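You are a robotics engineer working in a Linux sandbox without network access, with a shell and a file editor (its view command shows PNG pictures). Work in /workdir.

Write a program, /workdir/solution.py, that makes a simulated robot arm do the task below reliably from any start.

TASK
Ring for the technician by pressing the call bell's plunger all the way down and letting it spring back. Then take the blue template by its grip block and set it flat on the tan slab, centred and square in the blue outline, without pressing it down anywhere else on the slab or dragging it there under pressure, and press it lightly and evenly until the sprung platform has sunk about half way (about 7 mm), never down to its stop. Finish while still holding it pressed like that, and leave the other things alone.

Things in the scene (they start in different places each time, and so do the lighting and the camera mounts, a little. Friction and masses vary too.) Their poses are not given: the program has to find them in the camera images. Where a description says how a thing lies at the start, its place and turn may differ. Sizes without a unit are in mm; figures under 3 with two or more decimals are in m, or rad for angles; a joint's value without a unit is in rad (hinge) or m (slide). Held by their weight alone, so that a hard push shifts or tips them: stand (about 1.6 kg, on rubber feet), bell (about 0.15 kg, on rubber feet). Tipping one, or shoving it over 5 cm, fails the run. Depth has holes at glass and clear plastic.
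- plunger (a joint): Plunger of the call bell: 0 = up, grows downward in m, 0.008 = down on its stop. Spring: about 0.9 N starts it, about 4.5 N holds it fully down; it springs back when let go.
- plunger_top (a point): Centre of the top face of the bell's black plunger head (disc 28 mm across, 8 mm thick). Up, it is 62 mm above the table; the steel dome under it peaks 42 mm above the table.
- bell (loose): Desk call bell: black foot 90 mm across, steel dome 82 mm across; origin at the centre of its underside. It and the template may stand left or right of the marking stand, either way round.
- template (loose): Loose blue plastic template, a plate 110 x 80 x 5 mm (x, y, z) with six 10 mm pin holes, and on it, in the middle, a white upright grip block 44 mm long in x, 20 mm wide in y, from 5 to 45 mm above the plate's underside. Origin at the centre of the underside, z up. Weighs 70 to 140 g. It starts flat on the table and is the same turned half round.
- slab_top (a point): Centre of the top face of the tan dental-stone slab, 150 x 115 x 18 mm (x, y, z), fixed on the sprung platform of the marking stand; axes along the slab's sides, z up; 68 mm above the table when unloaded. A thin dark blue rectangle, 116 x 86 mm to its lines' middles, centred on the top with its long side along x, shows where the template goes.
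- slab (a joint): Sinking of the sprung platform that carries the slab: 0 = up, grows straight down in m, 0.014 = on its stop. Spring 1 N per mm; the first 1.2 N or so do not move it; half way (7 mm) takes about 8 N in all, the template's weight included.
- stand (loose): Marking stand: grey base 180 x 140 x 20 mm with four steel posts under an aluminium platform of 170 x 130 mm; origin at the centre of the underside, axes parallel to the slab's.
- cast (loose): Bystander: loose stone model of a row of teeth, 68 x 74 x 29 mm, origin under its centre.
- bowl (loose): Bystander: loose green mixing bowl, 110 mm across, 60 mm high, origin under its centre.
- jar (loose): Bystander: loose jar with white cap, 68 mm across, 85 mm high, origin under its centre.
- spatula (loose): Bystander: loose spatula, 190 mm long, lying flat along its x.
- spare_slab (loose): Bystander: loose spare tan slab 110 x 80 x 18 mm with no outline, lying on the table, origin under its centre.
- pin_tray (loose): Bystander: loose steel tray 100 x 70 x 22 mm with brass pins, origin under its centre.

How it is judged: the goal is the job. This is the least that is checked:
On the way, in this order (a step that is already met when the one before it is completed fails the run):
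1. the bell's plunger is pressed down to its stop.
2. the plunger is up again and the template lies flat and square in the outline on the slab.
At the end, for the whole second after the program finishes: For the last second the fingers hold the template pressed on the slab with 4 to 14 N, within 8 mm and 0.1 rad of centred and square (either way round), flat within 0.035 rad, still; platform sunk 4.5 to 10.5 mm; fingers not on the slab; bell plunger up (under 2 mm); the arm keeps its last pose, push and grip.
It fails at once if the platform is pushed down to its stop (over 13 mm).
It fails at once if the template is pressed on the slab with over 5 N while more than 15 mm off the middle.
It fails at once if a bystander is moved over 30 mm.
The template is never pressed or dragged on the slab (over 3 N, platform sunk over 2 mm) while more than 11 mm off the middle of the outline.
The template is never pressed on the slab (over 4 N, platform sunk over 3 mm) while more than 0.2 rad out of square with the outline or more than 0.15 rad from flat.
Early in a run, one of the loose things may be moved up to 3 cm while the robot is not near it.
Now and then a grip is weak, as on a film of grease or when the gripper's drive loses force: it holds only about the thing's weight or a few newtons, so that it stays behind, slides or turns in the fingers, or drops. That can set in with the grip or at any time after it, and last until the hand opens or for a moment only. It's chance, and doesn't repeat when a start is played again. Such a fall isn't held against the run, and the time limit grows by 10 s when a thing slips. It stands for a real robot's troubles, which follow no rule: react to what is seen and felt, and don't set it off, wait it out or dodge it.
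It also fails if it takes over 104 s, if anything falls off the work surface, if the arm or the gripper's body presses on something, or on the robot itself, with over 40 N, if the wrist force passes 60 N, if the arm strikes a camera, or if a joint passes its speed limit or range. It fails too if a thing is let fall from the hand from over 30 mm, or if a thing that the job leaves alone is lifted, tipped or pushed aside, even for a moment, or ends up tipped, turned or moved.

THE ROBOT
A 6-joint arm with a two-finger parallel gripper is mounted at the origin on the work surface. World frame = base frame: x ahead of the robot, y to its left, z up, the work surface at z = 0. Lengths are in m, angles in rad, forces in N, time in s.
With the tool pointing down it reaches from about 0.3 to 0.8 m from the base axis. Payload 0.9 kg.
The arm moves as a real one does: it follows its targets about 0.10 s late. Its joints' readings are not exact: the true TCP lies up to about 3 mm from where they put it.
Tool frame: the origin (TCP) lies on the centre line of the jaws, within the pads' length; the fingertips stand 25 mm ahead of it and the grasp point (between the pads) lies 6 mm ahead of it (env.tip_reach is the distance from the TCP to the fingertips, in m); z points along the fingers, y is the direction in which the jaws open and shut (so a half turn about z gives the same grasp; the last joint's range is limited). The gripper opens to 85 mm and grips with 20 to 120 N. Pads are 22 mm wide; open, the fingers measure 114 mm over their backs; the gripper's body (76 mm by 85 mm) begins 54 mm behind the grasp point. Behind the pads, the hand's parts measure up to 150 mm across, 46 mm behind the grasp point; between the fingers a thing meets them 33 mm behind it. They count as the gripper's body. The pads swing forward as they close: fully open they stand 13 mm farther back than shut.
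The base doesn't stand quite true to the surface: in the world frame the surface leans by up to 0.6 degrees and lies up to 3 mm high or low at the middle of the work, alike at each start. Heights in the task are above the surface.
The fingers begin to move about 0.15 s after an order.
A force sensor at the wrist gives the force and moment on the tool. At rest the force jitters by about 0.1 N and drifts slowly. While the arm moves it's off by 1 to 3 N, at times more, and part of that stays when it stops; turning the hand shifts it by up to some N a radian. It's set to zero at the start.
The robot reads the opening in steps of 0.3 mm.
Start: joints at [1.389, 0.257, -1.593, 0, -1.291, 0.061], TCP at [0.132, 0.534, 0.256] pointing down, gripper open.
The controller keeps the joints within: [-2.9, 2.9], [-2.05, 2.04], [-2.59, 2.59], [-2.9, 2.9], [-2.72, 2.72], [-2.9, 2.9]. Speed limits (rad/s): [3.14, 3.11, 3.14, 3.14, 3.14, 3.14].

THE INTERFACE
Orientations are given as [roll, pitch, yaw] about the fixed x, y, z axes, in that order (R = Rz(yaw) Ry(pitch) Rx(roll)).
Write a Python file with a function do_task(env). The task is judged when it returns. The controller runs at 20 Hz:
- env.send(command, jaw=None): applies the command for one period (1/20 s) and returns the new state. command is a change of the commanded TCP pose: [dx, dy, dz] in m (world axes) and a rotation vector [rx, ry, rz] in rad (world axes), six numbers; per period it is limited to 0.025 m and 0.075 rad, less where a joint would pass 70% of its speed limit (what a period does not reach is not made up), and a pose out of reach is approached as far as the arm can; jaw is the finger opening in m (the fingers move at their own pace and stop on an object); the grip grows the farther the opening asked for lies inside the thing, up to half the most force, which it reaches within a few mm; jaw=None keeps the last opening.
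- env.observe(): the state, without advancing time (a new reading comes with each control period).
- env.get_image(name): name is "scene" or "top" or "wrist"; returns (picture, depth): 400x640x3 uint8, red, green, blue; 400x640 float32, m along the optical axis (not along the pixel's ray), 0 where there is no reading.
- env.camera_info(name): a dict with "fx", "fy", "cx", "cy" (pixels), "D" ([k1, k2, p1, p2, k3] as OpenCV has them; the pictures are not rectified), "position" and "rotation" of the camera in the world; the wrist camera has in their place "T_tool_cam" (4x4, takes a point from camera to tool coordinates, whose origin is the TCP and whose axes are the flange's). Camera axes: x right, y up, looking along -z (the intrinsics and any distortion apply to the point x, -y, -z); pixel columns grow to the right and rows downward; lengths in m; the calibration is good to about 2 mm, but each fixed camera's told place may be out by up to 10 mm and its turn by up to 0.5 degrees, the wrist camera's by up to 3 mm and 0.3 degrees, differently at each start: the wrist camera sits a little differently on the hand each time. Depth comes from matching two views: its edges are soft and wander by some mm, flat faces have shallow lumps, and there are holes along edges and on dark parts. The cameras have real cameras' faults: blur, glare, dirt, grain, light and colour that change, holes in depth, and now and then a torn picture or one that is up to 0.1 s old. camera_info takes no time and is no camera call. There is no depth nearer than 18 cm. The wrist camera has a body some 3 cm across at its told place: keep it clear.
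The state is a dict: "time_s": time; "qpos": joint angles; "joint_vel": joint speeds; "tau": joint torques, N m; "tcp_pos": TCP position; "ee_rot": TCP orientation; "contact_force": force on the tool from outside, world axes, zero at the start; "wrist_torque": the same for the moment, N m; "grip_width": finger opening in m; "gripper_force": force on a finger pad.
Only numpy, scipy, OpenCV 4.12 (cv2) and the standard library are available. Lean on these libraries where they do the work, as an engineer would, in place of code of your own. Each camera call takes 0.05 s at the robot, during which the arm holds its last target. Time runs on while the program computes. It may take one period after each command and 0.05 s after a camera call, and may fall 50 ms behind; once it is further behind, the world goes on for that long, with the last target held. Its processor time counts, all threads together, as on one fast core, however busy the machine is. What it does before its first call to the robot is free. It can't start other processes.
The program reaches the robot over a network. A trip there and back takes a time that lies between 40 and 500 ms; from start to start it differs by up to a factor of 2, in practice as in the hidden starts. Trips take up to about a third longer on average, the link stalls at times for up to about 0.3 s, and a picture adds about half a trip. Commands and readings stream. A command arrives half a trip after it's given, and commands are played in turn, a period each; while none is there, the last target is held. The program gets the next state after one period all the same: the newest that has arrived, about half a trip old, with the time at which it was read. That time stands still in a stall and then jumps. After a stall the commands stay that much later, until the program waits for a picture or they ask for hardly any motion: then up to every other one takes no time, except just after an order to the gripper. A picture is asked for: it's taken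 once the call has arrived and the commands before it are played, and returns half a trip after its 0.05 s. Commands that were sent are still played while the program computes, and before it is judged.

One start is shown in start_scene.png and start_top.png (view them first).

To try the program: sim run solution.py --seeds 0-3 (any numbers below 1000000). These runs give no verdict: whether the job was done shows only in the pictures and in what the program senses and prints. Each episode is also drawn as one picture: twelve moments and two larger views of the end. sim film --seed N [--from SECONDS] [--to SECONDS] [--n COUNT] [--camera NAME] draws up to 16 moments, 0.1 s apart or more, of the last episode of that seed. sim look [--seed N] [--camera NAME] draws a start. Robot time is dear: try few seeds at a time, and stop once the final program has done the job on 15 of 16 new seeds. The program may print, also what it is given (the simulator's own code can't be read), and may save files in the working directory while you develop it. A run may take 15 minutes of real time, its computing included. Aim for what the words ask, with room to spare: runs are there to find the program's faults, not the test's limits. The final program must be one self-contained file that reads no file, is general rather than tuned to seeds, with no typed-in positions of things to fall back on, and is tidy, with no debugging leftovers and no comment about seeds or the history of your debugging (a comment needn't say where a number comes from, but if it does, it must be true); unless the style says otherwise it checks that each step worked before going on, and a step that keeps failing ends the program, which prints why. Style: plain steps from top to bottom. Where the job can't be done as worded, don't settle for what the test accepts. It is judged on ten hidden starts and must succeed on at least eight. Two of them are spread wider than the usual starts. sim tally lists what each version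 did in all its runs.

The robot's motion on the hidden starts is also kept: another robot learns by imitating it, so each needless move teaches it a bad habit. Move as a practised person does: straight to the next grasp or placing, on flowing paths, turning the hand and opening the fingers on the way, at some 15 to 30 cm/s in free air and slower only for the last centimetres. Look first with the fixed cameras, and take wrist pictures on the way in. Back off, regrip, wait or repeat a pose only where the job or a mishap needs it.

View /workdir/start_scene.png

View /workdir/start_top.png

```bash
cd /workdir; ls -la; sim --help; sim run --help; sim look --help; sim film --help; nproc; python3 -c "import cv2,scipy,numpy;print(cv2.__version__,scipy.__version__,numpy.__version__)"
```

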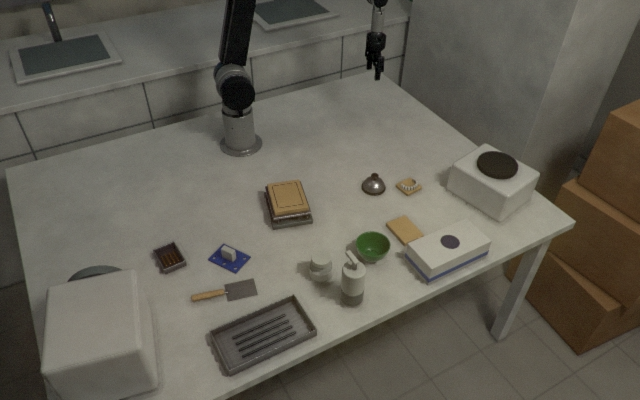

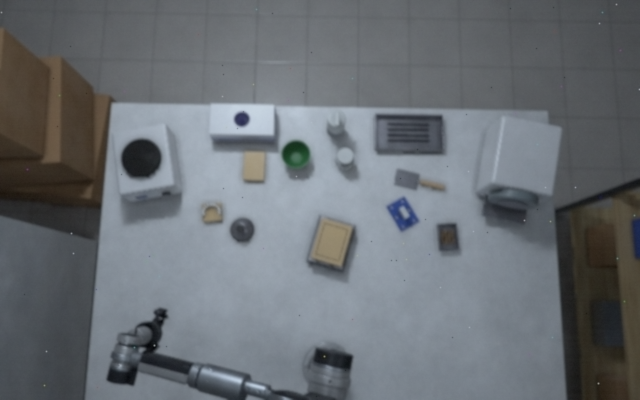

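```text
total 588
drwxr-xr-x  3 agent agent   4096 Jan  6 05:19 .
drwxr-xr-x 23 root  root    4096 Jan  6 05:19 ..
drwxr-xr-x  2 agent agent   4096 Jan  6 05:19 pics
-rw-r--r--  1 agent agent 353003 Jan  1  1970 start_scene.png
-rw-r--r--  1 agent agent 232550 Jan  1  1970 start_top.png
usage: sim [-h] {run,look,film,tally} ...

positional arguments:
  {run,look,film,tally}

options:
  -h, --help            show this help message and exit
usage: sim run [-h] [--seeds SEEDS] [--film] program

positional arguments:
  program

options:
  -h, --help     show this help message and exit
  --seeds SEEDS
  --film
usage: sim look [-h] [--seed SEED] [--camera CAMERA]

options:
  -h, --help       show this help message and exit
  --seed SEED
  --camera CAMERA
usage: sim film [-h] [--seed SEED] [--from START] [--to STOP] [--n N]
                [--camera CAMERA]

options:
  -h, --help       show this help message and exit
  --seed SEED
  --from START
  --to STOP
  --n N
  --camera CAMERA
4
4.12.0 1.16.1 2.3.5
```

```bash
cd /workdir; mkdir -p d; cat > probe.py <<'E'
import numpy as np, pickle, time, os
def do_task(env):
    out={}
    s=env.observe(); print(s, env.tip_reach, [a for a in dir(env) if not a.startswith('_')])
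    for n in ['top','scene','wrist']:
        out[n]=(env.get_image(n),env.camera_info(n))
        print(n,env.camera_info(n), env.observe()['time_s'])
    out['s']=s
    k=len(os.listdir('d'))
    pickle.dump(out,open(f'd/p{k}.pkl','wb'))
E
sim run probe.py --seeds 0-3; ls d pics
```

```text
seed 0: ran (2.77 s)
  peaks (forces smoothed over 0.04 s; joint_speed as a share of its limit): {'wrist_N': 0.07, 'joint_speed': 0.0}
  printed:
    {'time_s': 0.0, 'qpos': array([ 1.38859811e+00,  2.57651571e-01, -1.59394545e+00,  7.18557350e-05,
           -1.29109944e+00,  6.05899283e-02]), 'joint_vel': array([ 0.00072048, -0.00040155, -0.00090958, -0.00063401, -0.00097847,
            0.00053121]), 'tau': array([-6.50930142e-02, -2.61439232e+01,  1.67311031e+01, -5.98708172e-01,
           -7.11934387e-03,  5.14168490e-03]), 'tcp_pos': array([0.13215515, 0.53361801, 0.25574919]), 'ee_rot': array([-3.14159058e+00,  1.10595892e-03,  1.32798831e+00]), 'contact_force': array([0., 0., 0.]), 'wrist_torque': array([-3.75765233e-05, -5.28713688e-04,  3.19824408e-04]), 'gripper_force': 0.0, 'grip_width': 0.08526} 0.025 ['PlanningError', 'camera_info', 'get_image', 'observe', 'send', 'tip_reach']
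    top {'fx': 537.22, 'fy': 537.22, 'cx': 319.5, 'cy': 199.5, 'D': array([0., 0., 0., 0., 0.]), 'position': array([0.26045455, 0.03044954, 1.98073081]), 'rotation': array([ 0.17954574, -0.00206656, -1.58093488])} 0.3333
    scene {'fx': 507.00000000000006, 'fy': 507.00000000000006, 'cx': 324.61111111111114, 'cy': 216.16666666666666, 'D': array([-0.0055,  0.    ,  0.    ,  0.    ,  0.    ]), 'position': array([ 1.62361519, -0.54721651,  1.25435543]), 'rotation': array([ 0.78994274, -0.00106035,  1.05293142])} 0.8083
    wrist {'fx': 389.89, 'fy': 389.47, 'cx': 322.25, 'cy': 198.93, 'D': array([-5.504e-02,  6.295e-02, -9.800e-04,  9.000e-05, -2.065e-02]), 'T_tool_cam': array([[ 1.96051356e-04,  9.52381214e-01,  3.04909799e-01,
             7.80192365e-02],
           [ 9.99999972e-01, -2.27355580e-04,  6.71602955e-05,
            -2.46081394e-02],
           [ 1.33285148e-04,  3.04909777e-01, -9.52381231e-01,
            -1.18094192e-01],
           [ 0.00000000e+00,  0.00000000e+00,  0.00000000e+00,
             1.00000000e+00]])} 1.3083
seed 1: ran (2.97 s)
  peaks (forces smoothed over 0.04 s; joint_speed as a share of its limit): {'wrist_N': 0.07, 'joint_speed': 0.0}
  printed:
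    {'time_s': 0.0, 'qpos': array([ 1.38860274e+00,  2.57655809e-01, -1.59395190e+00,  6.72523996e-05,
           -1.29109813e+00,  6.06021607e-02]), 'joint_vel': array([-0.00015078,  0.00021264, -0.00072375, -0.00016207,  0.00144599,
            0.00163055]), 'tau': array([-6.23231578e-02, -2.61606725e+01,  1.67374249e+01, -5.96811294e-01,
            6.99522831e-03,  1.19270757e-02]), 'tcp_pos': array([0.1321535 , 0.53361615, 0.2557442 ]), 'ee_rot': array([3.14158973e+00, 1.11505509e-03, 1.32798197e+00]), 'contact_force': array([0., 0., 0.]), 'wrist_torque': array([0.00612809, 0.00408516, 0.00230913]), 'gripper_force': 0.0, 'grip_width': 0.08526} 0.025 ['PlanningError', 'camera_info', 'get_image', 'observe', 'send', 'tip_reach']
    top {'fx': 537.22, 'fy': 537.22, 'cx': 319.5, 'cy': 199.5, 'D': array([0., 0., 0., 0., 0.]), 'position': array([0.23806597, 0.04257172, 1.99866821]), 'rotation': array([ 0.18433353,  0.00670701, -1.59052935])} 0.375
    scene {'fx': 507.00000000000006, 'fy': 507.00000000000006, 'cx': 324.61111111111114, 'cy': 216.16666666666666, 'D': array([-0.0055,  0.    ,  0.    ,  0.    ,  0.    ]), 'position': array([ 1.62798701, -0.5675554 ,  1.21217896]), 'rotation': array([ 0.8065137 , -0.0057182 ,  1.03838114])} 0.9083
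    wrist {'fx': 389.89, 'fy': 389.47, 'cx': 322.25, 'cy': 198.93, 'D': array([-5.504e-02,  6.295e-02, -9.800e-04,  9.000e-05, -2.065e-02]), 'T_tool_cam': array([[ 1.96051356e-04,  9.52381214e-01,  3.04909799e-01,
             7.80191782e-02],
           [ 9.99999972e-01, -2.27355580e-04,  6.71602955e-05,
            -2.46067140e-02],
           [ 1.33285148e-04,  3.04909777e-01, -9.52381231e-01,
            -1.18095639e-01],
           [ 0.00000000e+00,  0.00000000e+00,  0.00000000e+00,
             1.00000000e+00]])} 1.4667
seed 2: ran (3.02 s)
  peaks (forces smoothed over 0.04 s; joint_speed as a share of its limit): {'wrist_N': 0.07, 'joint_speed': 0.0}
  printed:
    {'time_s': 0.0, 'qpos': array([ 1.38860896e+00,  2.57655968e-01, -1.59394892e+00,  7.14244735e-05,
           -1.29110316e+00,  6.06058709e-02]), 'joint_vel': array([-0.0003079 , -0.000574  ,  0.00115334,  0.00034494,  0.0008355 ,
           -0.00039521]), 'tau': array([-6.50471287e-02, -2.61719316e+01,  1.67306039e+01, -5.98962805e-01,
           -5.96034815e-03, -9.16827285e-03]), 'tcp_pos': array([0.13214902, 0.53361692, 0.25574525]), 'ee_rot': array([-3.14159171e+00,  1.11750930e-03,  1.32798334e+00]), 'contact_force': array([0., 0., 0.]), 'wrist_torque': array([-9.40731693e-05,  8.90277925e-04,  6.71352754e-04]), 'gripper_force': 0.0, 'grip_width': 0.08526} 0.025 ['PlanningError', 'camera_info', 'get_image', 'observe', 'send', 'tip_reach']
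    top {'fx': 537.22, 'fy': 537.22, 'cx': 319.5, 'cy': 199.5, 'D': array([0., 0., 0., 0., 0.]), 'position': array([0.25303702, 0.05763568, 2.00835936]), 'rotation': array([ 0.18494866, -0.01855065, -1.55697395])} 0.3917
    scene {'fx': 507.00000000000006, 'fy': 507.00000000000006, 'cx': 324.61111111111114, 'cy': 216.16666666666666, 'D': array([-0.0055,  0.    ,  0.    ,  0.    ,  0.    ]), 'position': array([ 1.64157599, -0.5378771 ,  1.23607322]), 'rotation': array([0.78873553, 0.01702847, 1.05139828])} 0.9583
    wrist {'fx': 389.89, 'fy': 389.47, 'cx': 322.25, 'cy': 198.93, 'D': array([-5.504e-02,  6.295e-02, -9.800e-04,  9.000e-05, -2.065e-02]), 'T_tool_cam': array([[ 1.96051356e-04,  9.52381214e-01,  3.04909799e-01,
             7.80181020e-02],
           [ 9.99999972e-01, -2.27355580e-04,  6.71602955e-05,
            -2.46037183e-02],
           [ 1.33285148e-04,  3.04909777e-01, -9.52381231e-01,
            -1.18098002e-01],
           [ 0.00000000e+00,  0.00000000e+00,  0.00000000e+00,
             1.00000000e+00]])} 1.5167
seed 3: ran (2.78 s)
  peaks (forces smoothed over 0.04 s; joint_speed as a share of its limit): {'wrist_N': 0.07, 'joint_speed': 0.0}
  printed:
    {'time_s': 0.0, 'qpos': array([ 1.38860448e+00,  2.57655136e-01, -1.59395354e+00,  7.08989144e-05,
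           -1.29109191e+00,  6.05997240e-02]), 'joint_vel': array([-5.15386265e-04,  6.20044459e-04,  4.90021146e-04,  5.95744639e-04,
           -1.76819243e-04, -9.93413707e-05]), 'tau': array([-7.57376476e-02, -2.61908479e+01,  1.67277263e+01, -5.84632832e-01,
            6.70615311e-05, -1.79920869e-03]), 'tcp_pos': array([0.13215179, 0.53361759, 0.25574368]), 'ee_rot': array([-3.14159176e+00,  1.11002357e-03,  1.32798514e+00]), 'contact_force': array([0., 0., 0.]), 'wrist_torque': array([-0.00482431,  0.00075562,  0.00367769]), 'gripper_force': 0.0, 'grip_width': 0.08526} 0.025 ['PlanningError', 'camera_info', 'get_image', 'observe', 'send', 'tip_reach']
    top {'fx': 537.22, 'fy': 537.22, 'cx': 319.5, 'cy': 199.5, 'D': array([0., 0., 0., 0., 0.]), 'position': array([0.26560153, 0.04108659, 2.00841725]), 'rotation': array([ 0.16396297, -0.00351759, -1.54752013])} 0.35
    scene {'fx': 507.00000000000006, 'fy': 507.00000000000006, 'cx': 324.61111111111114, 'cy': 216.16666666666666, 'D': array([-0.0055,  0.    ,  0.    ,  0.    ,  0.    ]), 'position': array([ 1.64210705, -0.55241096,  1.23766798]), 'rotation': array([0.78581474, 0.00918967, 1.05585837])} 0.8333
    wrist {'fx': 389.89, 'fy': 389.47, 'cx': 322.25, 'cy': 198.93, 'D': array([-5.504e-02,  6.295e-02, -9.800e-04,  9.000e-05, -2.065e-02]), 'T_tool_cam': array([[ 1.96051356e-04,  9.52381214e-01,  3.04909799e-01,
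             7.80184203e-02],
           [ 9.99999972e-01, -2.27355580e-04,  6.71602955e-05,
            -2.46067885e-02],
           [ 1.33285148e-04,  3.04909777e-01, -9.52381231e-01,
            -1.18095041e-01],
           [ 0.00000000e+00,  0.00000000e+00,  0.00000000e+00,
             1.00000000e+00]])} 1.325
4 run
d:
p0.pkl
p1.pkl
p2.pkl
p3.pkl

pics:
```

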